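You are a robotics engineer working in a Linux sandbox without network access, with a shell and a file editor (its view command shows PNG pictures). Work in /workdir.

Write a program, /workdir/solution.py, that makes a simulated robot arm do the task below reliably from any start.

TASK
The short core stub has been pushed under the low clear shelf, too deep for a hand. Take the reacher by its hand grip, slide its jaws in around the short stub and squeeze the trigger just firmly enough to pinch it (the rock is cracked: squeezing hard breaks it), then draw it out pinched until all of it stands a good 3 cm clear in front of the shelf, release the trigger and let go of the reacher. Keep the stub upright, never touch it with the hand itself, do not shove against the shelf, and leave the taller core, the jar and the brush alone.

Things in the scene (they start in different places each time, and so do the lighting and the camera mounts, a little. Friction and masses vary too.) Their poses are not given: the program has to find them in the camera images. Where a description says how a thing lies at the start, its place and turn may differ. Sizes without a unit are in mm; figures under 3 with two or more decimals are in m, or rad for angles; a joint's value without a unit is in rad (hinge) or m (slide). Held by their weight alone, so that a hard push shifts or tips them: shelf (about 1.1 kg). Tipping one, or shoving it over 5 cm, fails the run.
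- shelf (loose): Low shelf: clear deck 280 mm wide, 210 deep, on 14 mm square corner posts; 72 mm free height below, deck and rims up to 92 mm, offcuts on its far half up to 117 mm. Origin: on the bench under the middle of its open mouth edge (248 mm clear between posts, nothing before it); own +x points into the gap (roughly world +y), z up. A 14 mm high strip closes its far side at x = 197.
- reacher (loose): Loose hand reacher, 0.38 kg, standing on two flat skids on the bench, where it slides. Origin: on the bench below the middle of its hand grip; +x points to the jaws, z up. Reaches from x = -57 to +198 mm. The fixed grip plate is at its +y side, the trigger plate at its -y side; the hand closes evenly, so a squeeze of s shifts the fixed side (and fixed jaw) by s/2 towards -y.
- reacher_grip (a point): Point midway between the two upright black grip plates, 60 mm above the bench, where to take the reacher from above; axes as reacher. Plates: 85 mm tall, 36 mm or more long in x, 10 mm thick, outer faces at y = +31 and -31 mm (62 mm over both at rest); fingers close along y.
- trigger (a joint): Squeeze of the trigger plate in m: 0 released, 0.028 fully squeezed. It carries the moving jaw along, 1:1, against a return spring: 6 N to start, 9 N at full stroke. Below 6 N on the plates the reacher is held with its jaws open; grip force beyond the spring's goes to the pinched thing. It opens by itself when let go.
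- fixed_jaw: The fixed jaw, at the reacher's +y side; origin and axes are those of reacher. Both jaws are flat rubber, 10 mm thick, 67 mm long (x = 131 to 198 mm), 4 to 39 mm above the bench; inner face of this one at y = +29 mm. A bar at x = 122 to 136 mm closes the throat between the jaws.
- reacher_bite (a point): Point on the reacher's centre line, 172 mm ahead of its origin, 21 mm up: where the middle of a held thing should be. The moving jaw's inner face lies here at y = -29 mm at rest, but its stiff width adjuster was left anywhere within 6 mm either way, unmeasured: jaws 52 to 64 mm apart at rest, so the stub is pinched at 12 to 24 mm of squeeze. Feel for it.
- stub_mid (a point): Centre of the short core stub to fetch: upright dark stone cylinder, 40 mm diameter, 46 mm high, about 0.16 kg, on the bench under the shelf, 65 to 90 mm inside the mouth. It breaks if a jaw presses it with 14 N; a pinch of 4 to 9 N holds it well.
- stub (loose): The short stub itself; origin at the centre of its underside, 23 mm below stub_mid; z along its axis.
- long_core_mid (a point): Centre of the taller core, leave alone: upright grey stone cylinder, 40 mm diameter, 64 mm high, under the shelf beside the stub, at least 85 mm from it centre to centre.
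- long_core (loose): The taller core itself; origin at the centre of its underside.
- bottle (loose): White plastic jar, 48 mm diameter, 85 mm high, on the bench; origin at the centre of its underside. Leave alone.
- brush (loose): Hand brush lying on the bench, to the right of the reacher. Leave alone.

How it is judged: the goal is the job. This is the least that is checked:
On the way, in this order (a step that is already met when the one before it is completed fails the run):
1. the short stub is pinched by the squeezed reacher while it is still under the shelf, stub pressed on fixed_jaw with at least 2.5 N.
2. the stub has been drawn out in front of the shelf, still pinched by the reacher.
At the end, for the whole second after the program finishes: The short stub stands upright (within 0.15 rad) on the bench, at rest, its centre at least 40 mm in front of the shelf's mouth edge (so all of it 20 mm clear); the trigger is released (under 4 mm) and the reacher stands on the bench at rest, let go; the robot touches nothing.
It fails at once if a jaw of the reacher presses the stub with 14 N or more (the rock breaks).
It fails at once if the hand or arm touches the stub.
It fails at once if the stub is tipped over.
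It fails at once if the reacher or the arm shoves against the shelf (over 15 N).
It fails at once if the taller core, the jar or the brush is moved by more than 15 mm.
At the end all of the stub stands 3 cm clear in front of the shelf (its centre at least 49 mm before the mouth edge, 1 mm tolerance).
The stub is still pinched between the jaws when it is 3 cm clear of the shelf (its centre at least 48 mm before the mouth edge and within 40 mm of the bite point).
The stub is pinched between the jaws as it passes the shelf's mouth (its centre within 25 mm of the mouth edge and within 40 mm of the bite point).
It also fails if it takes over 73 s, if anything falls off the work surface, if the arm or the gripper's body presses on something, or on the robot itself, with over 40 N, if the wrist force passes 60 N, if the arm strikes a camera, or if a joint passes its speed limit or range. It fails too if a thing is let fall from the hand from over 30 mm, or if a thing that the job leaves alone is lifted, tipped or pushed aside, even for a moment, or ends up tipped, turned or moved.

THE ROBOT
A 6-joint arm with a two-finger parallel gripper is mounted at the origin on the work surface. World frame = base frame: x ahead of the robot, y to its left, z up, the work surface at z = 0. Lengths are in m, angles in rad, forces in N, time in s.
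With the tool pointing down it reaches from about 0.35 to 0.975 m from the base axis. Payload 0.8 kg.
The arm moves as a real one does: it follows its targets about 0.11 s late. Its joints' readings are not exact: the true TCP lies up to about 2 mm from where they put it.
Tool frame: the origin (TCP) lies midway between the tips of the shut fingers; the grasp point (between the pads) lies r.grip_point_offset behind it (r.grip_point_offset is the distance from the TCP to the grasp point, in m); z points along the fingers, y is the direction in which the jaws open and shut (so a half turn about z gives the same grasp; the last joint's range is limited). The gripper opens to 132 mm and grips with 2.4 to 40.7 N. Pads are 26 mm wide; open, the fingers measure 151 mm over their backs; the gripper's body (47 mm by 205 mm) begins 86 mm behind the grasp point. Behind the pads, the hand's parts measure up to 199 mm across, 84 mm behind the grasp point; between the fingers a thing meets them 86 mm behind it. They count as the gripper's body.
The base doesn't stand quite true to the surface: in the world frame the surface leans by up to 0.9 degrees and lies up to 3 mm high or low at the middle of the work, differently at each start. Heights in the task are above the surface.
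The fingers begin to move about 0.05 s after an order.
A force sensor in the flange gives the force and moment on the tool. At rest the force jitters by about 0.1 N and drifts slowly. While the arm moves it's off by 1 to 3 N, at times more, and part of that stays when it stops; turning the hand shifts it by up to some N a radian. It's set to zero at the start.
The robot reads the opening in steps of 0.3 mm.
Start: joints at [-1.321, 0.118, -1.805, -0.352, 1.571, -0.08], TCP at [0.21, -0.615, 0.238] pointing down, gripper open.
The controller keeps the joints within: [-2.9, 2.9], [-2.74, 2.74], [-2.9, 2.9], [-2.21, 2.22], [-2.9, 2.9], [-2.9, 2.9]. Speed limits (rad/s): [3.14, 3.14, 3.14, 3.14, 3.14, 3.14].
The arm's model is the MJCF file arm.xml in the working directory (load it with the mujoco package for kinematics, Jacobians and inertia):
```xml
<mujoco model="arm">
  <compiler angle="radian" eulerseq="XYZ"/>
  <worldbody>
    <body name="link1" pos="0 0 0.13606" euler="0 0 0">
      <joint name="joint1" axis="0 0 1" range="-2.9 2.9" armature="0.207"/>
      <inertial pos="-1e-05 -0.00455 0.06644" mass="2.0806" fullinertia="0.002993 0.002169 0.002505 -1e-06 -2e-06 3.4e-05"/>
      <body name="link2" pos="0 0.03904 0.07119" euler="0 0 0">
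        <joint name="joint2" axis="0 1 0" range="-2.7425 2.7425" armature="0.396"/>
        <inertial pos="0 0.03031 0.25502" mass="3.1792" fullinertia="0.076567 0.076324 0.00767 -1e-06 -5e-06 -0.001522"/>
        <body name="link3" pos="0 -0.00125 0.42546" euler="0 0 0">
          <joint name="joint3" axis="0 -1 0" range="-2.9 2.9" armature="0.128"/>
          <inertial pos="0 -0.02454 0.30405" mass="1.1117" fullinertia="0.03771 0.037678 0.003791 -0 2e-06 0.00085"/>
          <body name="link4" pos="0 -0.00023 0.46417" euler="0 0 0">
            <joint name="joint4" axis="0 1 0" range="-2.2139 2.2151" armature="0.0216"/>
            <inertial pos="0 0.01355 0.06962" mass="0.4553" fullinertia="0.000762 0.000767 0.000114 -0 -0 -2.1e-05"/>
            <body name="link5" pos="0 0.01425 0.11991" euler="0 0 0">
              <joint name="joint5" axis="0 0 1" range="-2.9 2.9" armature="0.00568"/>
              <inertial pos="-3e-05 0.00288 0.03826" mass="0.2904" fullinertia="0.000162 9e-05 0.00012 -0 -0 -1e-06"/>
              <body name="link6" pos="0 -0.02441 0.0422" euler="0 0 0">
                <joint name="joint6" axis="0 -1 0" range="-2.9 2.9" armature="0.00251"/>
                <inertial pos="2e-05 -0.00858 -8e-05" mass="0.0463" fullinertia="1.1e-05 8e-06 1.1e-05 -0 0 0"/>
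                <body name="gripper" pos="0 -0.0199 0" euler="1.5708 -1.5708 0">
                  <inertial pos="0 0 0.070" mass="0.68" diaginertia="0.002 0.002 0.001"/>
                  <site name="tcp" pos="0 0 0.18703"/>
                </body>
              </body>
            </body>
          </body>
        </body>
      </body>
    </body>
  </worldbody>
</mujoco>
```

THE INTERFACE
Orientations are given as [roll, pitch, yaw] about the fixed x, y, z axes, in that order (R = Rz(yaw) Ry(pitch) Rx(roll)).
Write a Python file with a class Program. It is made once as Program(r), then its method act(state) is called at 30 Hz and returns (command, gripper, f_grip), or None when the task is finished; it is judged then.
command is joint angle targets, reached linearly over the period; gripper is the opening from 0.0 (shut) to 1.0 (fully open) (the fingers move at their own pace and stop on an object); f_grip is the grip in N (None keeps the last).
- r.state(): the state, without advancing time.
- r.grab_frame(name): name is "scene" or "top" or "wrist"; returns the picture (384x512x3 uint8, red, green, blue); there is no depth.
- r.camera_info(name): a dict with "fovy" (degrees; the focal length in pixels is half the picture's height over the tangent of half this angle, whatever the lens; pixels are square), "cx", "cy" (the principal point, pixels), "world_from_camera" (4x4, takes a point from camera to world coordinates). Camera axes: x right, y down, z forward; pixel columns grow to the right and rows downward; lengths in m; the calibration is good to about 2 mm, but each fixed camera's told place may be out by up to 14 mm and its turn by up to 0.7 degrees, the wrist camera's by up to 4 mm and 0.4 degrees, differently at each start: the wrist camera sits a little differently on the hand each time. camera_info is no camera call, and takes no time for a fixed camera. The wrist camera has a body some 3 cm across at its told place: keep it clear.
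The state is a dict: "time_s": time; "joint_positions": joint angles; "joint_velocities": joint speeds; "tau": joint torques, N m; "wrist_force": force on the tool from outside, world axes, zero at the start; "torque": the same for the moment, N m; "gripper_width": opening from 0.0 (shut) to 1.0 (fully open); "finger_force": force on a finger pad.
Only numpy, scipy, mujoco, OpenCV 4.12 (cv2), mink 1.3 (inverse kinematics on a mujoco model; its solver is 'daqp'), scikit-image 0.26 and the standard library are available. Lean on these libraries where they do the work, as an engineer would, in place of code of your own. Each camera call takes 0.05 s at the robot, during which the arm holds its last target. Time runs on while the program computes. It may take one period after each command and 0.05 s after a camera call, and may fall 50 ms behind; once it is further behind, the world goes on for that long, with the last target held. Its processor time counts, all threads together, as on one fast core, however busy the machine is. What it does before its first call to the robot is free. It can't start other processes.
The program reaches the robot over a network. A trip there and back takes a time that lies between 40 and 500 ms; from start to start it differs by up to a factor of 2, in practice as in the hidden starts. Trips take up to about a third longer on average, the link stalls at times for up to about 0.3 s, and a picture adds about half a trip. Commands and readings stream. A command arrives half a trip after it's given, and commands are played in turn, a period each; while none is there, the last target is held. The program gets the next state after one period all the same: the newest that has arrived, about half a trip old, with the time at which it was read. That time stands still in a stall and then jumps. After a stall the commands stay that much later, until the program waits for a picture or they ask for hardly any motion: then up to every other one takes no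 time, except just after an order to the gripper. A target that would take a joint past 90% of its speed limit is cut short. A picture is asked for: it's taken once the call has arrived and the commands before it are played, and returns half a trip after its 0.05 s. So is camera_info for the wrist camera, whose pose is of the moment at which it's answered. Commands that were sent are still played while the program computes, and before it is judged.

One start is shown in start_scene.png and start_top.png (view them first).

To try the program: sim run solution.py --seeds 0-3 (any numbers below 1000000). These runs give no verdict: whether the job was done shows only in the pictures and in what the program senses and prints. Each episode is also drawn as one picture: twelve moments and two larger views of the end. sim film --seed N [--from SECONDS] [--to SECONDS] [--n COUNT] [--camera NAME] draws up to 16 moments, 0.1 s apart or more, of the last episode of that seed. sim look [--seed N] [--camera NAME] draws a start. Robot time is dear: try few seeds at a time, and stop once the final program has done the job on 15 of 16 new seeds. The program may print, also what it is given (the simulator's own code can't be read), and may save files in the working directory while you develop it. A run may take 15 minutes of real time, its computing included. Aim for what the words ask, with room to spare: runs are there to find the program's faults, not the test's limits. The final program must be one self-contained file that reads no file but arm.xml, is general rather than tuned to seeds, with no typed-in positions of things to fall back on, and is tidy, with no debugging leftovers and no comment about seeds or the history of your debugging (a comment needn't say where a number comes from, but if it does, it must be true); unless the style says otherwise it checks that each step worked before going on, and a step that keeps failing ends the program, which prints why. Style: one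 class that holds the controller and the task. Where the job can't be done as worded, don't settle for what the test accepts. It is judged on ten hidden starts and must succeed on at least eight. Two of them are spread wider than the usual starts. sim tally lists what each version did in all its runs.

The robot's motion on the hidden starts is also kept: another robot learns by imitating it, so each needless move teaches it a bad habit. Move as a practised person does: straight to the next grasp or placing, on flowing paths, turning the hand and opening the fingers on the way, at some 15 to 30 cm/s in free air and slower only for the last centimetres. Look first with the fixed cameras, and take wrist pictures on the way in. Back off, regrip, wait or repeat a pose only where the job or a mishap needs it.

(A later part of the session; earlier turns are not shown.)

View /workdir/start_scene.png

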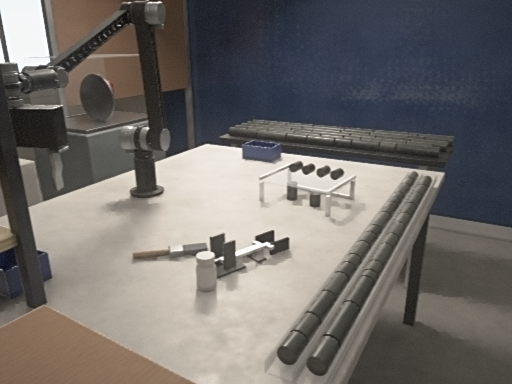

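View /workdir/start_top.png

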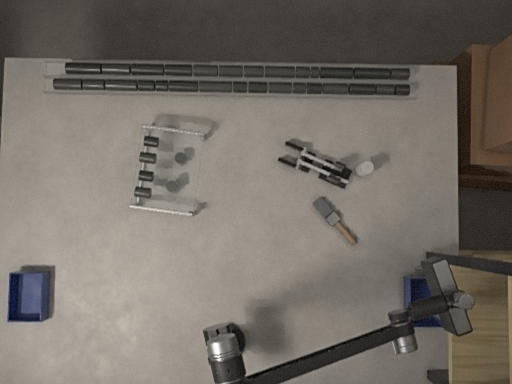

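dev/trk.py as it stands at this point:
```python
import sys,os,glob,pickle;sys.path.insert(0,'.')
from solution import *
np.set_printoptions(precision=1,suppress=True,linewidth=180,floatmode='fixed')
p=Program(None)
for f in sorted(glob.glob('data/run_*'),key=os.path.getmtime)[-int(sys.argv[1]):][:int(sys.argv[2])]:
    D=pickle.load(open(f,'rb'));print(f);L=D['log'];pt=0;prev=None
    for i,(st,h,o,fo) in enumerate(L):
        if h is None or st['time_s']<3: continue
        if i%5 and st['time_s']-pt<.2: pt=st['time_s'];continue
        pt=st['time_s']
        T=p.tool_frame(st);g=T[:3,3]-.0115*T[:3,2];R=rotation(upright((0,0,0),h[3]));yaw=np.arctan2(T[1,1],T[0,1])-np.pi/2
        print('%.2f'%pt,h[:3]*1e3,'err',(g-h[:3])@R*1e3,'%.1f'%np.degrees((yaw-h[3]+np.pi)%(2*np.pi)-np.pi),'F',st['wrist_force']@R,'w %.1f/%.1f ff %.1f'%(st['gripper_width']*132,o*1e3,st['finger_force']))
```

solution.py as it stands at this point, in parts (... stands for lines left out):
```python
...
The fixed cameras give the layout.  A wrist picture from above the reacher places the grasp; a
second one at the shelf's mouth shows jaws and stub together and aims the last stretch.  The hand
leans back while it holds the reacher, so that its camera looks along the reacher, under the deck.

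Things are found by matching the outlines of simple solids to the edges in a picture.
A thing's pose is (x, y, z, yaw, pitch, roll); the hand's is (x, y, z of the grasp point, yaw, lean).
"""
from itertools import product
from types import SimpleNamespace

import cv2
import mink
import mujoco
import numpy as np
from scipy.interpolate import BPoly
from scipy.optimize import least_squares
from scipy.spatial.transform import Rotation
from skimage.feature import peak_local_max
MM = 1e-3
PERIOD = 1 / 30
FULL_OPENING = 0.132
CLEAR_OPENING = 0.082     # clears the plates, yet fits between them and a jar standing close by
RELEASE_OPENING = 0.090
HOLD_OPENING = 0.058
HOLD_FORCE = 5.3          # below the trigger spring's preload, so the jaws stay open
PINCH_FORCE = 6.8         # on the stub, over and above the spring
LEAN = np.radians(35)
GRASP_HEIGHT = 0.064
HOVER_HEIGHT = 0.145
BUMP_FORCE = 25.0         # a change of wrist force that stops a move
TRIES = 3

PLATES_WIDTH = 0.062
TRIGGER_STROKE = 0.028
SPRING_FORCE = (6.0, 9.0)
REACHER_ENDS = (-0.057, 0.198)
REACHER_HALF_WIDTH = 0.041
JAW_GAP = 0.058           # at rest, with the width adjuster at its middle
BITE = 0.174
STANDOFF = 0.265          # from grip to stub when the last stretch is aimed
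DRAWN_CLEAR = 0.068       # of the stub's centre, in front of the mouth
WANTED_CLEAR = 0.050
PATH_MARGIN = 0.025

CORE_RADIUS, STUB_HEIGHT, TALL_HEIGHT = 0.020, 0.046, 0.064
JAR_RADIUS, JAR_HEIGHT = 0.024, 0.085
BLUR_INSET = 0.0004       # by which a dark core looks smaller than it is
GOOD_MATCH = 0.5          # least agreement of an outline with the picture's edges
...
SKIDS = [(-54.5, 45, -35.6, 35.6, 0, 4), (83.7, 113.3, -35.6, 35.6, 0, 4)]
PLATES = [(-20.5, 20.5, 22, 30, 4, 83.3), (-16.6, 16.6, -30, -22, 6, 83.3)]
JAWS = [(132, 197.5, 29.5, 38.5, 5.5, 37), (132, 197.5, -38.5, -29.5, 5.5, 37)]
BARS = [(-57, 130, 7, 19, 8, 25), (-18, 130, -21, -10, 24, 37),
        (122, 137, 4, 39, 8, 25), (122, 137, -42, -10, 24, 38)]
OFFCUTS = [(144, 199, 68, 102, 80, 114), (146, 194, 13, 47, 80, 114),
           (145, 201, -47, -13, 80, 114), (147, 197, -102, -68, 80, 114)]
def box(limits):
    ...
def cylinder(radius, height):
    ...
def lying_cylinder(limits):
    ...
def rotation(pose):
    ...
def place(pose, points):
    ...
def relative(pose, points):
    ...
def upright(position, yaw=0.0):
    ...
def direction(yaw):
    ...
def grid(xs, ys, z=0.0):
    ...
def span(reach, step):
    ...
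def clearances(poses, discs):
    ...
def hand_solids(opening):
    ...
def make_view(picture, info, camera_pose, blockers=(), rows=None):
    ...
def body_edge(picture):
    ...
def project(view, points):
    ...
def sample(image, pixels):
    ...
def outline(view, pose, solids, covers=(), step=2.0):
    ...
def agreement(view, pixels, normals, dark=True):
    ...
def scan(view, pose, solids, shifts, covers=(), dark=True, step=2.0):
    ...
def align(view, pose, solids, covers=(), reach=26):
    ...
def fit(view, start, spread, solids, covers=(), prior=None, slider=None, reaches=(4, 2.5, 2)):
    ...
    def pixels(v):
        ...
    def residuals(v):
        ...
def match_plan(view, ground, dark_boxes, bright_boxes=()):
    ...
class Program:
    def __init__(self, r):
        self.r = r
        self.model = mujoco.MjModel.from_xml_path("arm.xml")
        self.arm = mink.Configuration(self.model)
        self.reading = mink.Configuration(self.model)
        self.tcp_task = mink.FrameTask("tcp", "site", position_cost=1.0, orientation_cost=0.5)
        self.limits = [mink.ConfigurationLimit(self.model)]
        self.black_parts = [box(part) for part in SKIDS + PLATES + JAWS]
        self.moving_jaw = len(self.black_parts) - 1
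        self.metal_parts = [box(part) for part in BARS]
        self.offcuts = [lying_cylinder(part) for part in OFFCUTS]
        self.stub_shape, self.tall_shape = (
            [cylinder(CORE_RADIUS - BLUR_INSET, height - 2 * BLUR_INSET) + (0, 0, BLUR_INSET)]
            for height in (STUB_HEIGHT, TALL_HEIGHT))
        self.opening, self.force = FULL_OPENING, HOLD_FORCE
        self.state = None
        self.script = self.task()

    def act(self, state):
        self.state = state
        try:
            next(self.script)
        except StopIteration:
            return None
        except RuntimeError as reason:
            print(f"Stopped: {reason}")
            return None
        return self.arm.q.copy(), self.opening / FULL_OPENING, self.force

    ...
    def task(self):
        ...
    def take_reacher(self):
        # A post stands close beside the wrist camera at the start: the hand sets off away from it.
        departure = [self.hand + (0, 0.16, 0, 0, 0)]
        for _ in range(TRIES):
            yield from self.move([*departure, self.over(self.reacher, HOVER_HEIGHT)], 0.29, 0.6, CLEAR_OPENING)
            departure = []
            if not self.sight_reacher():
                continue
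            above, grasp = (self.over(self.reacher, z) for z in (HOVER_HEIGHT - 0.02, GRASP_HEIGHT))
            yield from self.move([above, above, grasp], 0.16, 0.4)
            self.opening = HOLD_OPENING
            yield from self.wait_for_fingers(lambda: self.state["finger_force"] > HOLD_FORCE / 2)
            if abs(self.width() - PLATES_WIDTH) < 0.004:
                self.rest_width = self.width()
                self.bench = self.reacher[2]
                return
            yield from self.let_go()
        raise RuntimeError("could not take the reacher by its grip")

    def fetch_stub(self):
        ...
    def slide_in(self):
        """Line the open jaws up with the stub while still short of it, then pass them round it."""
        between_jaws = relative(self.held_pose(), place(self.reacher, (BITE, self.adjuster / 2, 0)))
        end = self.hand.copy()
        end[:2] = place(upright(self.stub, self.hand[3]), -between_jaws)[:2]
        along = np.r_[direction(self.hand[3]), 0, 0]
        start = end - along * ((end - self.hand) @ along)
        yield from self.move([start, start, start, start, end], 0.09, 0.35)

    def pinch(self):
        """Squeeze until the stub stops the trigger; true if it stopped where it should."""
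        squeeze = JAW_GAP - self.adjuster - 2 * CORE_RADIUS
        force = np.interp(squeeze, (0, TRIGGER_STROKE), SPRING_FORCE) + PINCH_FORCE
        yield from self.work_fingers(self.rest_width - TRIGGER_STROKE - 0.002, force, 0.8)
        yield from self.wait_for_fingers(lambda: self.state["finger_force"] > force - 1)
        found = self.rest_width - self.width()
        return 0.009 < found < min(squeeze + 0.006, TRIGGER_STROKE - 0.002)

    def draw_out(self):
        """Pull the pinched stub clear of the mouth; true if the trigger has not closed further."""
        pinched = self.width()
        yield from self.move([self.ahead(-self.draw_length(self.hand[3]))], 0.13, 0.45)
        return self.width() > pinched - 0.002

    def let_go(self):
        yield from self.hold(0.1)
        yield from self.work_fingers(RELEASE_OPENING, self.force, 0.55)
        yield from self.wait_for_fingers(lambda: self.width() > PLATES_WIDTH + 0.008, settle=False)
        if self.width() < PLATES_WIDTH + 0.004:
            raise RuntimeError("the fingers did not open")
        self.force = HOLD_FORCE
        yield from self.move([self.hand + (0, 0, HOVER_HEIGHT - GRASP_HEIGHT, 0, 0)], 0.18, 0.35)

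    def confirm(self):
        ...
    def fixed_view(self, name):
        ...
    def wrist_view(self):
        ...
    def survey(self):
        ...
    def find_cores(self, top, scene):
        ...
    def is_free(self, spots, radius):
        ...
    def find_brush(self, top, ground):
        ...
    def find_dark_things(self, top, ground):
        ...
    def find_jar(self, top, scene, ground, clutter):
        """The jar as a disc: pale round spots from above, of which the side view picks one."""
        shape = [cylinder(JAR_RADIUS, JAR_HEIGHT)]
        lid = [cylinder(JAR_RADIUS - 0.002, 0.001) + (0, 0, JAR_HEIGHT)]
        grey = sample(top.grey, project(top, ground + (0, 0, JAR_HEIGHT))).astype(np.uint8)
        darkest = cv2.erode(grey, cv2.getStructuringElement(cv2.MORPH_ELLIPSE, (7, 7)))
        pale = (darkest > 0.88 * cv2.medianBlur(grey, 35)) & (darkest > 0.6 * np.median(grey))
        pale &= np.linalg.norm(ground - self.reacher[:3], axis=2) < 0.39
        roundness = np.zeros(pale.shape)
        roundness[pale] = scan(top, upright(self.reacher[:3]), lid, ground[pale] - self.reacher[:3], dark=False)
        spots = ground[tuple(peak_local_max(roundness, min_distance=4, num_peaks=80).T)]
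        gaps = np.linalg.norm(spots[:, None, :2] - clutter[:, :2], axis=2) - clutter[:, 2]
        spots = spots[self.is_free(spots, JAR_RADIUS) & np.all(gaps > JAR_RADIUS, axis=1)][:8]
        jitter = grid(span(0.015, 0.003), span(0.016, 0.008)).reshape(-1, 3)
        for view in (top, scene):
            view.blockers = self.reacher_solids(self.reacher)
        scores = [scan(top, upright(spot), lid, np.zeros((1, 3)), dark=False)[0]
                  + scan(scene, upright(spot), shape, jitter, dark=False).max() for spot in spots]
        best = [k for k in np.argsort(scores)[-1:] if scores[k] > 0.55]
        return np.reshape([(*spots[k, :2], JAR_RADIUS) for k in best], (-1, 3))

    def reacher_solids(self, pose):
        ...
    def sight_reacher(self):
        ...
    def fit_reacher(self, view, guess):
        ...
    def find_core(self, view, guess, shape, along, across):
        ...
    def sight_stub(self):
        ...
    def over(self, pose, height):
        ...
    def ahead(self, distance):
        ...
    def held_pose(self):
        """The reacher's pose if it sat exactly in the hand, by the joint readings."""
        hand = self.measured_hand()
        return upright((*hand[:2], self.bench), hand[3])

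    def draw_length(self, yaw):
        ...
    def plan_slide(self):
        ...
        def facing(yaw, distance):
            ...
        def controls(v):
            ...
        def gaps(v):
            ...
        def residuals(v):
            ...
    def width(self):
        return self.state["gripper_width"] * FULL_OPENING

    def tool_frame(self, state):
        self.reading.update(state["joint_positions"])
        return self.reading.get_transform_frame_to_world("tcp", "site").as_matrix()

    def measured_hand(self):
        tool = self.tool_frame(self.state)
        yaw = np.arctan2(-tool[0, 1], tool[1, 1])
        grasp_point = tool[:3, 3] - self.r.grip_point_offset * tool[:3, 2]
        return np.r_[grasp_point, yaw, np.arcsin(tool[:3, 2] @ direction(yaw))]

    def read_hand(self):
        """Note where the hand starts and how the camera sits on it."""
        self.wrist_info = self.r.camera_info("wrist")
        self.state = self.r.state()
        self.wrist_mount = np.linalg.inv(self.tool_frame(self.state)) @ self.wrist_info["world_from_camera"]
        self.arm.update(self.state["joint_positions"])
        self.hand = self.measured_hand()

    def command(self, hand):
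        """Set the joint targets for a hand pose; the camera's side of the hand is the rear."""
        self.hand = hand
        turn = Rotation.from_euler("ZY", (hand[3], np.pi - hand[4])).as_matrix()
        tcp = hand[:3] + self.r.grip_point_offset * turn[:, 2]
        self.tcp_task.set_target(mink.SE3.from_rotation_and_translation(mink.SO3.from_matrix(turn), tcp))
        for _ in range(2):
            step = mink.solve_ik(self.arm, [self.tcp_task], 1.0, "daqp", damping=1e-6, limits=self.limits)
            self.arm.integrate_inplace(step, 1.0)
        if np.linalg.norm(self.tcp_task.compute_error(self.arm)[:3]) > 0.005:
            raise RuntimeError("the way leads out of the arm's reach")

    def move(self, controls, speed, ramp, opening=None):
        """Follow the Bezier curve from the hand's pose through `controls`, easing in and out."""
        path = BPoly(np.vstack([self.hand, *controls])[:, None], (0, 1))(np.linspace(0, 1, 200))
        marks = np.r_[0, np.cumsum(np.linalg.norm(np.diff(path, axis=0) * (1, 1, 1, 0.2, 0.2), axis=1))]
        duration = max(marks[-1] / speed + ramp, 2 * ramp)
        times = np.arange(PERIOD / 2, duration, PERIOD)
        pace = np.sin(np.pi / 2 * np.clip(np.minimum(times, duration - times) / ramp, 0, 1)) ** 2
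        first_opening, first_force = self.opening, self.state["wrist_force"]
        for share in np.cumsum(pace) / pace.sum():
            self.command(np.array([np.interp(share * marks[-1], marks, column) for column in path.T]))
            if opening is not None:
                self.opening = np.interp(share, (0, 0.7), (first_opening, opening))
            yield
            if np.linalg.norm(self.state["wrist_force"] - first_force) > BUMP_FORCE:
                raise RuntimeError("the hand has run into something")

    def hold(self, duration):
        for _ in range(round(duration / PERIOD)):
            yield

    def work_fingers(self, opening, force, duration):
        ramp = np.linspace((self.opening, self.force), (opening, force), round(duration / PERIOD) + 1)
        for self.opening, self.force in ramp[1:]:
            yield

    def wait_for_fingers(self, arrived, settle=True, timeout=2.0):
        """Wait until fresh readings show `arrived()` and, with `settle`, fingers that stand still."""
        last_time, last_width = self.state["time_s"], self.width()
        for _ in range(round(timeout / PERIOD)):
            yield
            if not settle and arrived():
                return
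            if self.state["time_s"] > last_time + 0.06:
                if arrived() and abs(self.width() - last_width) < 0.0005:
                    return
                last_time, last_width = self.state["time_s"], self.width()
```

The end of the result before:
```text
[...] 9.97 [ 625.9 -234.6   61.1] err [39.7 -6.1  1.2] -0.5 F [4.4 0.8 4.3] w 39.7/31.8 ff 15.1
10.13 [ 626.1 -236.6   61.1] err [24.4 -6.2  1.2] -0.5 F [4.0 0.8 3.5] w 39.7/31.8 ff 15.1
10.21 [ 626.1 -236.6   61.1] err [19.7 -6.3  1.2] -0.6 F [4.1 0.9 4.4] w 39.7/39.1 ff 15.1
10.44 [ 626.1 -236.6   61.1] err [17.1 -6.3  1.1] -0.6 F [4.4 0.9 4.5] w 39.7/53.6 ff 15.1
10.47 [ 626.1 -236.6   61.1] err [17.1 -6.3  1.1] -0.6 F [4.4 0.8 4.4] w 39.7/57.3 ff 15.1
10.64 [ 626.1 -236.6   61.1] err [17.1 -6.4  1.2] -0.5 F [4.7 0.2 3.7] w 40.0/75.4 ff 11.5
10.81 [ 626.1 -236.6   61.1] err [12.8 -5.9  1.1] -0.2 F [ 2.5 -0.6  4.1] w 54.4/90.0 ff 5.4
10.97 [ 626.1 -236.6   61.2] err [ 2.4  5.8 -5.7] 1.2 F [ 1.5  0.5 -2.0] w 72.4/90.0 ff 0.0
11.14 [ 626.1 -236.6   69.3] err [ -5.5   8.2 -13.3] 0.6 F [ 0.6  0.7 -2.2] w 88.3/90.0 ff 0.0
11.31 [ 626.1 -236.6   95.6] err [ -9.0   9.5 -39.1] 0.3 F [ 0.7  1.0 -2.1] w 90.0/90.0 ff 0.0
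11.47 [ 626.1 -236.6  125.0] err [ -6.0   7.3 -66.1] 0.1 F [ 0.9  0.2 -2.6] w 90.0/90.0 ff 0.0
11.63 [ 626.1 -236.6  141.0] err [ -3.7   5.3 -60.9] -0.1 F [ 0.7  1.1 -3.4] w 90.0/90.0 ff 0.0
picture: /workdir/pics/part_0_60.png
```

```bash
cd /workdir; python - <<'E'
s=open('solution.py').read()
def rep(a,b):
    global s
    assert a in s,a
    s=s.replace(a,b)
rep("from itertools import product\n","from collections import deque\nfrom itertools import product\n")
rep("TRIES = 3\n","""BENCH_PRESS = 0.5         # on the held reacher; pressing harder makes the arm drag behind its targets
BENCH_YIELD = 0.0002      # m of height per N beyond that
TRIES = 3
""")
rep("BITE = 0.174","BITE = 0.172")
rep("DRAWN_CLEAR = 0.068","DRAWN_CLEAR = 0.072")
rep('''        self.state = None
        self.script''','''        self.state = None
        self.past = deque(maxlen=40)
        self.unloaded = None      # the vertical force reading without the reacher, while it is held
        self.script''')
rep('''        self.state = state
        try:
            next(self.script)
''','''        self.state = state
        self.past.append(state)
        try:
            next(self.script)
            if self.unloaded is not None:
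                self.follow_bench()
            self.solve_joints()
''')
rep('''            self.opening = HOLD_OPENING
            yield from self.wait_for_fingers(lambda: self.state["finger_force"] > HOLD_FORCE / 2)
            if abs(self.width() - PLATES_WIDTH) < 0.004:
                self.rest_width = self.width()
                self.bench = self.reacher[2]
                return
''','''            self.opening = HOLD_OPENING
            yield from self.wait_until(lambda: self.fingers_press(HOLD_FORCE / 2))
            if abs(self.width() - PLATES_WIDTH) < 0.004:
                self.rest_width = self.width()
                self.grip_height = self.slide_height = self.hand[2]
                self.unloaded = np.median([state["wrist_force"][2] for state in list(self.past)[-12:]])
                return
''')
rep('''        yield from self.move([start, start, start, start, end], 0.09, 0.35)
''','''        yield from self.move([start, start, start, start, end], 0.09, 0.35)
        yield from self.arrive(along, 0.005)
''')
rep('''self.wait_for_fingers(lambda: self.state["finger_force"] > force - 1)''','''self.wait_until(lambda: self.fingers_press(force - 1))''')
rep('''0.13, 0.45)
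''','''0.13, 0.45)
        yield from self.arrive(-np.r_[direction(self.hand[3]), 0, 0], 0.006)
''')
rep('''        yield from self.hold(0.1)
''','')
rep('''self.wait_for_fingers(lambda: self.width() > PLATES_WIDTH + 0.008, settle=False)''','''self.wait_until(lambda: self.width() > PLATES_WIDTH + 0.008)''')
rep('''    def let_go(self):
''','''    def let_go(self):
        self.unloaded = None
''')
rep('''        hand = self.measured_hand()
        return upright((*hand[:2], self.bench), hand[3])''','''        hand = self.measured_hand(self.state)
        return upright((*hand[:2], self.slide_height - GRASP_HEIGHT), hand[3])''')
rep('''    def measured_hand(self):
        tool = self.tool_frame(self.state)''','''    def measured_hand(self, state):
        tool = self.tool_frame(state)''')
rep("self.hand = self.measured_hand()","self.hand = self.measured_hand(self.state)")
rep('''    def command(self, hand):
        """Set the joint targets for a hand pose; the camera's side of the hand is the rear."""
        self.hand = hand
        turn = Rotation.from_euler("ZY", (hand[3], np.pi - hand[4])).as_matrix()
        tcp = hand[:3] +''','''    def follow_bench(self):
        """Set the hand's height so that the held reacher rests lightly on the sloping bench."""
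        press = self.state["wrist_force"][2] - self.unloaded
        wanted = self.measured_hand(self.state)[2] + BENCH_YIELD * (press - BENCH_PRESS)
        wanted = np.clip(wanted, self.grip_height - 0.008, self.grip_height + 0.008)
        self.slide_height += 0.4 * (wanted - self.slide_height)
        self.hand[2] = self.slide_height

    def solve_joints(self):
        """Set the joint targets for the hand's pose; the camera's side of the hand is the rear."""
        turn = Rotation.from_euler("ZY", (self.hand[3], np.pi - self.hand[4])).as_matrix()
        tcp = self.hand[:3] +''')
rep("self.command(np.array([np.interp(share * marks[-1], marks, column) for column in path.T]))","self.hand = np.array([np.interp(share * marks[-1], marks, column) for column in path.T])")
a=s.index("    def hold(self");b=s.index("    def work_fingers")
s=s[:a]+'''    def arrive(self, way, tolerance):
        """See the hand reach its target along `way`; push on if friction has stopped it short."""
        goal = self.hand.copy()

        def shortfall(state):
            return (goal - self.measured_hand(state)) @ way

        for _ in range(TRIES):
            yield from self.wait_until(lambda: shortfall(self.state) < tolerance
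                                       or self.is_steady(shortfall, 0.001, 0.35))
            if shortfall(self.state) < tolerance:
                return
            yield from self.move([self.hand + way * min(shortfall(self.state), 0.015)], 0.06, 0.25)
        if shortfall(self.state) > 2 * tolerance:
            raise RuntimeError("the reacher is stuck")

'''+s[b:]
a=s.index("    def wait_for_fingers")
s=s[:a]+'''    def fingers_press(self, force):
        """Whether the fingers have come to a stop on something with at least this force."""
        return self.state["finger_force"] > force and self.is_steady(lambda state: state["gripper_width"], 0.004, 0.06)

    def is_steady(self, measure, tolerance, duration):
        """Whether a measure of the state has hardly changed over the last `duration`."""
        older = [state for state in self.past if state["time_s"] <= self.state["time_s"] - duration]
        return bool(older) and abs(measure(older[-1]) - measure(self.state)) < tolerance

    def wait_until(self, done, timeout=2.0):
        for _ in range(round(timeout / PERIOD)):
            if done():
                return
            yield
'''
rep("pale = (darkest > 0.88 * cv2.medianBlur(grey, 35)) & (darkest > 0.6 * np.median(grey))","bench = cv2.medianBlur(grey, 35)\n        pale = (darkest > 0.88 * bench) & (darkest > 0.72 * cv2.dilate(bench, np.ones((61, 61), np.uint8)))")
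open('solution.py','w').write(s)
E
sed 's/^        best = \[k for/        print("JAR",np.round(np.sort(scores)[::-1][:2],2),spots[np.argmax(scores),:2]);best = [k for/' solution.py > /tmp/solution.py; python /tmp/l.py 1 60 | grep JAR | cat -n | paste - - - 
python dev/mk.py; sim run dev/inst.py --seeds 60,0; python dev/trk.py 2 2
```

```text
     1	JAR [1.12 0.45] [ 0.642 -0.38 ]	     2	JAR [0.85 0.3 ] [ 0.714 -0.484]	     3	JAR [1.05 0.39] [ 0.67  -0.416]
     4	JAR [1.27 0.37] [ 0.634 -0.336]	     5	JAR [1.07 0.6 ] [ 0.638 -0.352]	     6	JAR [1.01 0.46] [ 0.646 -0.32 ]
     7	JAR [0.57 0.37] [ 0.662 -0.384]	     8	JAR [1.   0.45] [ 0.65 -0.32]	     9	JAR [1.2  0.79] [ 0.594 -0.364]
    10	JAR [1.18 0.41] [ 0.614 -0.32 ]	    11	JAR [0.87 0.48] [ 0.678 -0.392]	    12	JAR [1.   0.45] [ 0.598 -0.396]
    13	JAR [1.   0.35] [ 0.642 -0.396]	    14	JAR [0.68 0.55] [ 0.722 -0.412]	    15	JAR [0.87 0.59] [ 0.67  -0.456]
    16	JAR [0.95 0.4 ] [ 0.67  -0.432]	    17	JAR [0.85 0.49] [ 0.614 -0.396]	    18	JAR [1.01 0.41] [ 0.686 -0.336]
    19	JAR [0.97 0.39] [ 0.686 -0.316]	    20	JAR [0.91 0.44] [ 0.654 -0.4  ]	    21	JAR [0.8  0.46] [ 0.69  -0.336]
    22	JAR [0.83 0.53] [ 0.65  -0.316]	    23	JAR [0.94 0.45] [ 0.634 -0.36 ]	    24	JAR [0.99 0.53] [ 0.63  -0.424]
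    25	JAR [0.78 0.44] [ 0.61  -0.368]	    26	JAR [0.94 0.5 ] [ 0.634 -0.34 ]	    27	JAR [0.73 0.61] [ 0.674 -0.396]
    28	JAR [0.65 0.45] [ 0.59  -0.396]	    29	JAR [0.89 0.38] [ 0.742 -0.344]	    30	JAR [0.64 0.4 ] [ 0.666 -0.364]
    31	JAR [1.1  0.52] [ 0.622 -0.364]	    32	JAR [0.92 0.56] [ 0.61 -0.36]	    33	JAR [1.19 0.44] [ 0.626 -0.364]
    34	JAR [0.58 0.35] [ 0.654 -0.356]	    35	JAR [0.91 0.51] [ 0.678 -0.404]	    36	JAR [0.8  0.29] [ 0.654 -0.3  ]
    37	JAR [1.11 0.54] [ 0.59  -0.384]	    38	JAR [0.62 0.45] [ 0.65 -0.4 ]	    39	JAR [0.77 0.39] [ 0.618 -0.396]
    40	JAR [0.95 0.69] [ 0.658 -0.42 ]	    41	JAR [0.92 0.4 ] [ 0.658 -0.352]	    42	JAR [0.79 0.48] [ 0.698 -0.388]
    43	JAR [0.87 0.54] [ 0.682 -0.388]	    44	JAR [0.96 0.51] [ 0.658 -0.388]	    45	JAR [1.15 0.55] [ 0.662 -0.376]
    46	JAR [0.86 0.5 ] [ 0.654 -0.384]	    47	JAR [1.01 0.56] [ 0.686 -0.364]	    48	JAR [1.06 0.66] [ 0.61  -0.412]
    49	JAR [0.74 0.46] [ 0.686 -0.396]	    50	JAR [0.92 0.35] [ 0.574 -0.376]	    51	JAR [1.01 0.62] [ 0.626 -0.388]
    52	JAR [0.79 0.52] [ 0.638 -0.376]	    53	JAR [0.76 0.45] [ 0.63  -0.332]	    54	JAR [0.97 0.4 ] [ 0.65  -0.376]
    55	JAR [0.95 0.59] [ 0.702 -0.348]	    56	JAR [1.15 0.45] [ 0.63  -0.328]	    57	JAR [1.01 0.69] [ 0.674 -0.372]
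    58	JAR [1.08 0.51] [ 0.614 -0.364]	    59	JAR [0.85 0.39] [ 0.742 -0.344]	    60	JAR [0.76 0.38] [ 0.734 -0.24 ]
seed 60: ran (13.53 s, 0.27 s of it while the program computed)
  peaks (forces smoothed over 0.04 s; joint_speed as a share of its limit): {'wrist_N': 6.68, 'joint_speed': 0.21}
  printed:
    survey R [ 0.623  -0.3163  1.4413] S [ 0.5692 -0.0063  1.7725] stub [ 0.079 -0.051] jar [ 0.734 -0.236  0.024]
     3.40 hover True [-0.0189  0.002  -0.0029  0.0017 -0.0007  0.0007] adj -0.0037 sc 0.92
     6.26 stage True in hand [-0.0036  0.0008 -0.0007  0.0003  0.0031  0.0048] stub rel [ 0.2647 -0.0036 -0.0005] moved [-0.0004  0.0018 -0.    ] [0.867  0.9236 0.8835]
     8.57 pinch True squeeze 0.0221 exp 0.0217 ff 14.7
    Done: the stub's centre stands 73 mm in front of the shelf.
    12.12 final stub in reacher [ 0.1721 -0.0033 -0.0006] sc 0.92 0.96 reacher [-0.0055 -0.0008  0.0015  0.0067  0.0016  0.0059]
    data/run_217923229.pkl
seed 0: ran (14.01 s, 0.22 s of it while the program computed)
  peaks (forces smoothed over 0.04 s; joint_speed as a share of its limit): {'wrist_N': 5.05, 'joint_speed': 0.28}
  printed:
    survey R [ 0.4663 -0.1044  1.8017] S [0.6081 0.1603 1.3562] stub [ 0.082 -0.045] jar [ 0.646 -0.38   0.024]
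     3.66 hover True [-0.0062 -0.0031  0.0057  0.0053 -0.0044 -0.0019] adj 0.0006 sc 0.84
     6.71 stage True in hand [-0.0016  0.0019 -0.002  -0.0005 -0.0087 -0.0004] stub rel [ 0.2757  0.0077 -0.0021] moved [-0.0027  0.0064 -0.    ] [0.8379 0.9235 0.5655]
     9.12 pinch True squeeze 0.0179 exp 0.0174 ff 13.9
    Done: the stub's centre stands 77 mm in front of the shelf.
    12.58 final stub in reacher [ 0.1705  0.0026 -0.0008] sc 0.82 0.93 reacher [-0.0022 -0.0005 -0.0017 -0.0024 -0.0062  0.0015]
    data/run_217922989.pkl
seed 0 drawn, picture: /workdir/pics/film_14_0.png
seed 60 drawn, picture: /workdir/pics/film_14_60.png
2 run
data/run_217922989.pkl
3.02 [ 455.5 -119.2  149.1] err [-43.3  53.8  13.6] 1.0 F [-1.6  0.1  4.3] w 82.1/82.0 ff 0.0
3.05 [ 458.2 -115.4  148.1] err [-41.3  52.8  12.5] 1.0 F [-1.6 -0.0  3.5] w 82.1/82.0 ff 0.0
3.23 [ 465.6 -105.3  145.3] err [-17.6  27.9   5.7] 1.0 F [-0.8 -1.0  3.9] w 82.1/82.0 ff 0.0
3.39 [ 466.3 -104.4  145.0] err [-2.8  9.0  0.6] 0.6 F [-0.4 -0.5  3.7] w 82.1/82.0 ff 0.0
3.70 [ 466.2 -104.5  144.8] err [0.3 0.4 0.1] 0.1 F [-0.7 -0.3  3.5] w 82.1/82.0 ff 0.0
3.83 [ 464.1 -105.5  139.8] err [ 0.8 -2.2  5.2] -0.0 F [-1.0 -0.3  3.6] w 82.1/82.0 ff 0.0
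4.00 [ 460.6 -107.3  119.4] err [ 1.4 -6.4 25.3] -0.2 F [-0.4  0.0  3.5] w 82.1/82.0 ff 0.0
4.17 [ 460.1 -107.5   92.9] err [-2.7 -8.4 47.4] -0.1 F [-1.7 -0.6  5.0] w 82.1/82.0 ff 0.0
4.33 [ 460.1 -107.5   73.9] err [-1.2 -2.5 39.3] 0.1 F [-0.6  0.2  3.5] w 82.1/82.0 ff 0.0
4.49 [ 460.1 -107.5   69.7] err [-1.6 -2.5 19.5] 0.0 F [-0.4 -0.8  3.3] w 82.1/82.0 ff 0.0
4.66 [ 460.1 -107.5   69.7] err [-1.0 -1.7  3.9] 0.0 F [-1.2 -0.6  3.5] w 82.1/58.0 ff 0.0
4.83 [ 460.1 -107.5   69.7] err [-0.7 -1.2  1.1] 0.0 F [-0.8 -0.5  3.7] w 70.9/58.0 ff 0.0
4.99 [ 460.3 -107.4   70.5] err [-0.8 -0.8  0.2] 0.0 F [-1.1 -0.5  5.5] w 61.8/58.0 ff 5.3
5.16 [ 465.7 -104.2   71.0] err [-2.8  5.2 -0.3] 1.4 F [-1.1 -0.2  6.1] w 61.8/58.0 ff 5.3
5.33 [481.6 -94.4  71.1] err [-10.6  22.1  -0.5] 5.4 F [-1.0  0.3  7.3] w 61.8/58.0 ff 5.3
5.49 [501.7 -81.6  71.1] err [-23.9  35.8  -0.4] 8.0 F [-1.3  1.2  6.5] w 61.8/58.0 ff 5.3
5.67 [521.7 -68.2  71.0] err [-32.0  35.2  -0.4] 8.1 F [-1.7 -1.0  6.8] w 61.8/58.0 ff 5.3
5.83 [541.5 -54.4  71.1] err [-36.6  31.5  -0.4] 8.0 F [-2.9 -1.3  5.8] w 61.8/58.0 ff 5.3
6.00 [561.1 -40.3  71.3] err [-40.0  27.3  -0.4] 7.7 F [-1.8 -2.4  6.6] w 61.8/58.0 ff 5.3
6.17 [576.7 -28.7  71.3] err [-38.5  20.6  -0.4] 6.4 F [-3.2 -2.1  6.5] w 61.8/58.0 ff 5.3
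6.33 [582.2 -24.6  71.4] err [-25.5   9.5  -0.4] 2.9 F [-3.3 -2.9  6.3] w 61.8/58.0 ff 5.3
6.78 [582.2 -24.5  71.5] err [-5.0 -0.9 -0.4] -0.7 F [-3.6 -4.6  6.5] w 61.8/58.0 ff 5.3
6.82 [581.8 -24.3  71.5] err [-4.2 -1.1 -0.4] -0.6 F [-3.6 -4.9  6.4] w 61.8/58.0 ff 5.3
6.99 [582.5 -17.2  71.7] err [-8.1 -1.9 -0.5] -0.2 F [-3.4 -5.1  6.9] w 61.8/58.0 ff 5.3
7.16 [586.9  -3.3  71.8] err [-21.0  -1.6  -0.6] -0.0 F [-3.9 -4.5  7.7] w 61.8/58.0 ff 5.3
7.33 [591.5  11.0  71.4] err [-24.7   0.1  -0.1] 0.1 F [-3.0 -4.7  4.8] w 61.8/58.0 ff 5.3
7.49 [596.1  25.3  71.6] err [-24.5   0.7  -0.2] 0.1 F [-2.9 -4.3  6.1] w 61.8/58.0 ff 5.3
7.65 [600.7  39.6  71.9] err [-25.1   1.3  -0.5] -0.0 F [-4.1 -4.6  7.1] w 61.8/58.0 ff 5.3
7.83 [605.3  53.9  72.2] err [-24.6   1.6  -0.7] -0.0 F [-3.7 -4.4  7.7] w 61.8/58.0 ff 5.3
7.99 [609.0  65.6  72.3] err [-22.2   1.1  -0.6] 0.0 F [-4.5 -3.9  7.1] w 61.8/58.0 ff 5.3
8.16 [610.0  68.5  72.0] err [-10.5   0.9  -0.3] 0.0 F [-3.8 -4.2  6.7] w 61.8/58.0 ff 5.3
8.32 [610.0  68.5  72.0] err [-1.0  0.9 -0.2] 0.1 F [-3.3 -4.3  6.9] w 61.8/54.7 ff 5.3
8.49 [610.0  68.5  72.0] err [ 0.4  0.8 -0.2] 0.1 F [-3.7 -4.0  6.8] w 61.8/49.3 ff 6.5
8.66 [610.0  68.5  72.0] err [ 1.6  1.6 -0.2] 0.3 F [-3.0 -2.7  6.3] w 55.6/43.8 ff 8.4
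8.82 [610.0  68.5  72.0] err [ 3.1  2.0 -0.2] 0.3 F [-2.1 -3.7  5.5] w 47.4/38.3 ff 9.0
8.99 [610.0  68.5  72.0] err [ 3.4  1.9 -0.2] 0.3 F [-1.9 -3.9  5.0] w 43.8/32.9 ff 12.3
9.16 [609.9  68.4  72.0] err [ 3.5  1.8 -0.1] 0.3 F [-1.9 -3.9  4.9] w 43.8/31.8 ff 14.3
9.32 [608.2  62.9  72.0] err [ 9.2  1.8 -0.1] 0.3 F [-2.1 -3.7  4.8] w 43.5/31.8 ff 14.6
9.45 [603.0  46.8  71.8] err [25.7  1.7  0.0] 0.4 F [ 0.1 -3.9  4.0] w 43.5/31.8 ff 14.6
9.64 [596.4  26.2  72.1] err [39.5 -1.3 -0.3] 0.0 F [-0.5 -4.7  6.3] w 43.5/31.8 ff 14.7
9.82 [589.8   5.6  71.7] err [45.4 -2.5  0.0] -0.1 F [ 0.8 -4.9  3.3] w 43.5/31.8 ff 14.7
9.99 [583.1 -15.1  71.3] err [42.9 -1.4  0.2] -0.1 F [ 0.7 -3.5  2.6] w 43.5/31.8 ff 14.6
10.16 [576.5 -35.7  71.1] err [42.9 -0.6  0.2] -0.1 F [ 0.7 -4.0  2.6] w 43.5/31.8 ff 14.6
10.32 [569.9 -56.3  71.1] err [43.4 -0.2  0.1] -0.1 F [ 0.3 -4.8  3.4] w 43.5/31.8 ff 14.7
10.49 [563.9 -74.8  70.9] err [41.5 -0.0  0.2] -0.0 F [-0.3 -4.8  3.3] w 43.5/31.8 ff 14.7
10.66 [561.2 -83.5  70.9] err [29.5  0.5 -0.0] -0.0 F [-0.2 -5.5  4.4] w 43.5/31.8 ff 14.7
10.82 [560.9 -84.3  71.1] err [12.0  1.3 -0.3] -0.1 F [-0.6 -4.7  5.6] w 43.5/31.8 ff 14.7
10.99 [560.9 -84.3  71.1] err [ 3.0  1.7 -0.4] 0.0 F [ 0.6 -4.2  5.7] w 43.5/42.7 ff 14.7
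11.16 [560.9 -84.3  71.1] err [ 1.4  1.4 -0.4] 0.1 F [ 0.6 -3.4  5.5] w 43.5/60.9 ff 14.6
11.32 [560.9 -84.3  71.1] err [-1.3  0.1 -0.4] -0.1 F [-0.8 -4.7  4.6] w 51.2/79.1 ff 6.2
11.48 [560.9 -84.3  71.1] err [-5.5  1.1 -3.1] 0.7 F [-2.0 -4.2  2.5] w 68.0/90.0 ff 0.0
11.66 [560.9 -84.3  76.0] err [-3.3 -0.2 -5.7] 0.3 F [-2.1 -5.0  4.5] w 86.2/90.0 ff 0.0
11.82 [560.9 -84.3  99.6] err [ -1.3  -0.8 -27.8] 0.3 F [-1.4 -5.3  4.4] w 89.7/90.0 ff 0.0
11.99 [560.9 -84.3 129.4] err [ -1.0   2.8 -50.8] 0.1 F [-1.3 -4.5  2.6] w 90.0/90.0 ff 0.0
12.16 [560.9 -84.3 149.5] err [ -1.0   1.1 -42.2] 0.1 F [-1.2 -4.5  2.7] w 90.0/90.0 ff 0.0
12.32 [560.9 -84.3 152.1] err [ -0.9   0.5 -17.0] 0.1 F [-1.1 -4.6  3.5] w 90.0/90.0 ff 0.0
data/run_217923229.pkl
3.00 [ 621.2 -317.0  145.5] err [-10.8  32.0   8.0] 2.6 F [ 0.0  1.0 -2.5] w 82.1/82.0 ff 0.0
3.13 [ 623.0 -316.3  145.0] err [-1.7 14.0  3.2] 1.3 F [ 0.5 -0.0 -2.2] w 82.1/82.0 ff 0.0
3.42 [ 622.9 -316.3  144.8] err [0.6 0.8 0.4] 0.2 F [-0.1  1.3 -1.6] w 82.1/82.0 ff 0.0
3.52 [ 620.8 -316.1  142.3] err [ 1.0 -2.0  2.9] 0.1 F [-0.1  1.3 -1.8] w 82.1/82.0 ff 0.0
3.70 [ 610.3 -315.0  127.7] err [  1.1 -13.1  17.3] 0.1 F [ 0.2  1.3 -2.1] w 82.1/82.0 ff 0.0
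3.87 [ 604.7 -314.4  102.1] err [ -1.4 -16.6  38.1] -0.0 F [ 0.2 -0.1  0.1] w 82.1/82.0 ff 0.0
4.03 [ 604.2 -314.3   76.5] err [-1.1 -3.7 38.9] -0.1 F [-0.2  0.9 -2.1] w 82.1/82.0 ff 0.0
4.20 [ 604.2 -314.3   62.6] err [-2.0 -0.7 26.7] -0.1 F [ 1.1  1.8 -2.2] w 82.1/82.0 ff 0.0
4.37 [ 604.2 -314.3   61.1] err [-1.3  0.3  6.7] -0.1 F [ 0.3  1.1 -2.1] w 82.1/58.0 ff 0.0
4.53 [ 604.2 -314.3   61.1] err [-1.3 -0.0  0.8] -0.1 F [-0.0  1.3 -2.1] w 81.8/58.0 ff 0.0
4.70 [ 604.2 -314.3   61.1] err [-1.4 -0.8  1.3] -0.2 F [-0.1  0.8 -1.0] w 61.8/58.0 ff 5.3
4.87 [ 604.3 -312.8   62.2] err [-2.9 -0.8  0.3] -0.3 F [ 0.3  1.2 -1.7] w 61.8/58.0 ff 5.3
5.03 [ 605.7 -299.6   62.4] err [-16.1  -0.7   0.0] -1.8 F [ 0.2  1.0 -1.0] w 61.8/58.0 ff 5.3
5.20 [ 608.3 -273.8   62.9] err [-41.8   1.8  -0.5] -4.7 F [-2.2  0.1  2.7] w 61.8/58.0 ff 5.3
5.37 [ 611.1 -245.9   63.5] err [-48.1   4.9  -1.1] -5.0 F [-2.3  1.9  4.6] w 61.8/58.0 ff 5.3
5.53 [ 613.9 -217.9   63.3] err [-46.5   7.1  -0.9] -4.7 F [-2.0  1.4  2.6] w 61.8/58.0 ff 5.3
5.70 [ 616.4 -192.7   63.3] err [-40.9   8.5  -0.8] -4.0 F [-1.4  1.3  3.2] w 61.8/58.0 ff 5.3
5.87 [ 617.5 -180.7   63.3] err [-22.9   5.3  -0.7] -2.3 F [-1.9  0.7  2.7] w 61.8/58.0 ff 5.3
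6.03 [ 617.7 -179.6   63.1] err [-4.1  1.0 -0.5] -0.4 F [-0.8  0.6  1.2] w 61.8/58.0 ff 5.3
6.34 [ 617.8 -179.5   63.1] err [ 0.9  0.1 -0.4] 0.1 F [-0.7  0.1  0.7] w 61.8/58.0 ff 5.3
6.47 [ 618.7 -176.4   63.0] err [-2.2  1.3 -0.3] 0.1 F [-1.1  0.1  0.3] w 61.8/58.0 ff 5.3
6.63 [ 617.0 -163.3   63.0] err [-15.3   1.4  -0.3] 0.0 F [-1.0 -0.1  0.5] w 61.8/58.0 ff 5.3
6.81 [ 615.2 -148.4   63.1] err [-23.1   1.2  -0.4] -0.1 F [-1.6  1.0  0.9] w 61.8/58.0 ff 5.3
6.97 [ 613.3 -133.6   63.0] err [-21.9   0.6  -0.3] 0.0 F [-0.7  0.4 -0.1] w 61.8/58.0 ff 5.3
7.14 [ 611.4 -118.7   63.0] err [-21.5   0.4  -0.3] 0.1 F [-0.1  0.7  0.0] w 61.8/58.0 ff 5.3
7.31 [ 609.5 -103.8   63.0] err [-22.1   0.3  -0.3] 0.0 F [-1.2  1.7  0.5] w 61.8/58.0 ff 5.3
7.47 [607.9 -90.7  63.0] err [-20.3   0.3  -0.2] 0.0 F [-1.3  0.5 -0.2] w 61.8/58.0 ff 5.3
7.64 [607.4 -86.6  62.9] err [-9.7  0.3 -0.1] 0.0 F [ 0.3  1.1 -0.5] w 61.8/58.0 ff 5.3
7.81 [607.4 -86.6  63.0] err [-0.6  0.2 -0.3] 0.1 F [-0.5  0.6  0.2] w 61.8/53.6 ff 5.3
7.97 [607.4 -86.6  63.0] err [ 0.1  0.6 -0.3] 0.1 F [-0.7  2.1  1.7] w 60.9/48.2 ff 7.4
8.14 [607.4 -86.6  63.0] err [ 1.0  0.6 -0.3] 0.1 F [0.7 1.9 0.8] w 51.5/42.7 ff 8.5
8.31 [607.4 -86.6  63.0] err [ 0.9  0.6 -0.3] 0.1 F [1.2 2.1 0.8] w 45.0/37.3 ff 9.1
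8.47 [607.4 -86.6  63.0] err [ 0.9  0.3 -0.3] -0.0 F [ 1.3  1.5 -0.1] w 39.7/31.8 ff 13.5
8.64 [607.4 -87.0  63.1] err [ 1.4  0.4 -0.3] -0.0 F [0.9 1.9 0.3] w 39.7/31.8 ff 15.1
8.81 [608.4 -94.9  63.1] err [ 9.3  0.4 -0.3] -0.0 F [0.9 2.2 0.3] w 39.7/31.8 ff 15.1
8.97 [ 610.7 -113.4   62.9] err [28.0  0.4 -0.2] 0.0 F [ 1.0  0.2 -0.9] w 39.7/31.8 ff 15.1
9.14 [ 613.5 -134.9   62.7] err [44.6 -0.1 -0.0] 0.8 F [ 4.7  0.9 -0.8] w 39.7/31.8 ff 15.1
9.31 [ 616.2 -156.4   62.5] err [36.5 -0.1  0.2] 0.2 F [ 2.6  0.6 -2.4] w 39.7/31.8 ff 15.1
9.47 [ 618.9 -177.9   62.6] err [34.6 -0.1  0.2] -0.1 F [ 2.5 -0.0 -2.0] w 39.7/31.8 ff 15.1
9.64 [ 621.6 -199.4   62.4] err [32.2 -0.1  0.2] -0.2 F [ 1.7  0.0 -2.8] w 39.7/31.8 ff 15.1
9.81 [ 624.3 -220.6   62.5] err [31.8 -0.2  0.2] -0.2 F [ 2.6  0.1 -2.0] w 39.7/31.8 ff 15.1
9.97 [ 626.1 -235.1   62.4] err [25.1 -0.4  0.2] -0.2 F [ 2.5  0.8 -2.2] w 39.7/31.8 ff 15.1
10.13 [ 626.6 -238.6   62.3] err [ 9.9 -0.1  0.3] -0.1 F [ 2.1  0.7 -2.9] w 39.7/31.8 ff 15.1
10.21 [ 626.6 -238.6   62.3] err [3.9 0.1 0.2] -0.1 F [ 2.0  0.9 -2.0] w 39.7/46.3 ff 15.1
10.44 [ 626.6 -238.6   62.3] err [ 0.0 -0.1  0.2] 0.0 F [ 2.4  1.0 -1.6] w 39.7/60.9 ff 15.1
10.47 [ 626.6 -238.6   62.3] err [ 0.0 -0.1  0.2] 0.0 F [ 2.3  0.9 -1.6] w 39.7/64.5 ff 15.1
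10.64 [ 626.6 -238.6   62.3] err [-0.3 -0.4  0.2] -0.0 F [ 2.1 -0.4 -2.7] w 41.8/82.7 ff 7.5
10.81 [ 626.6 -238.6   62.3] err [-2.4  0.3  0.2] 0.3 F [ 0.9  0.2 -1.4] w 58.0/90.0 ff 5.6
10.97 [ 626.6 -238.6   62.7] err [-2.9  2.3 -1.2] -0.3 F [ 0.8  0.9 -2.2] w 75.9/90.0 ff 0.0
11.14 [ 626.6 -238.6   74.6] err [ -1.7   1.1 -12.6] -0.5 F [ 0.8  0.7 -2.5] w 89.2/90.0 ff 0.0
11.31 [ 626.6 -238.6  102.8] err [ -1.6   0.3 -40.2] -0.5 F [ 0.6  0.9 -2.0] w 90.0/90.0 ff 0.0
11.47 [ 626.6 -238.6  131.0] err [  0.1   1.7 -68.1] -0.4 F [ 0.9 -0.0 -2.2] w 90.0/90.0 ff 0.0
11.63 [ 626.6 -238.6  143.0] err [  1.3   3.1 -61.8] -0.2 F [ 0.8  1.2 -3.5] w 90.0/90.0 ff 0.0
```

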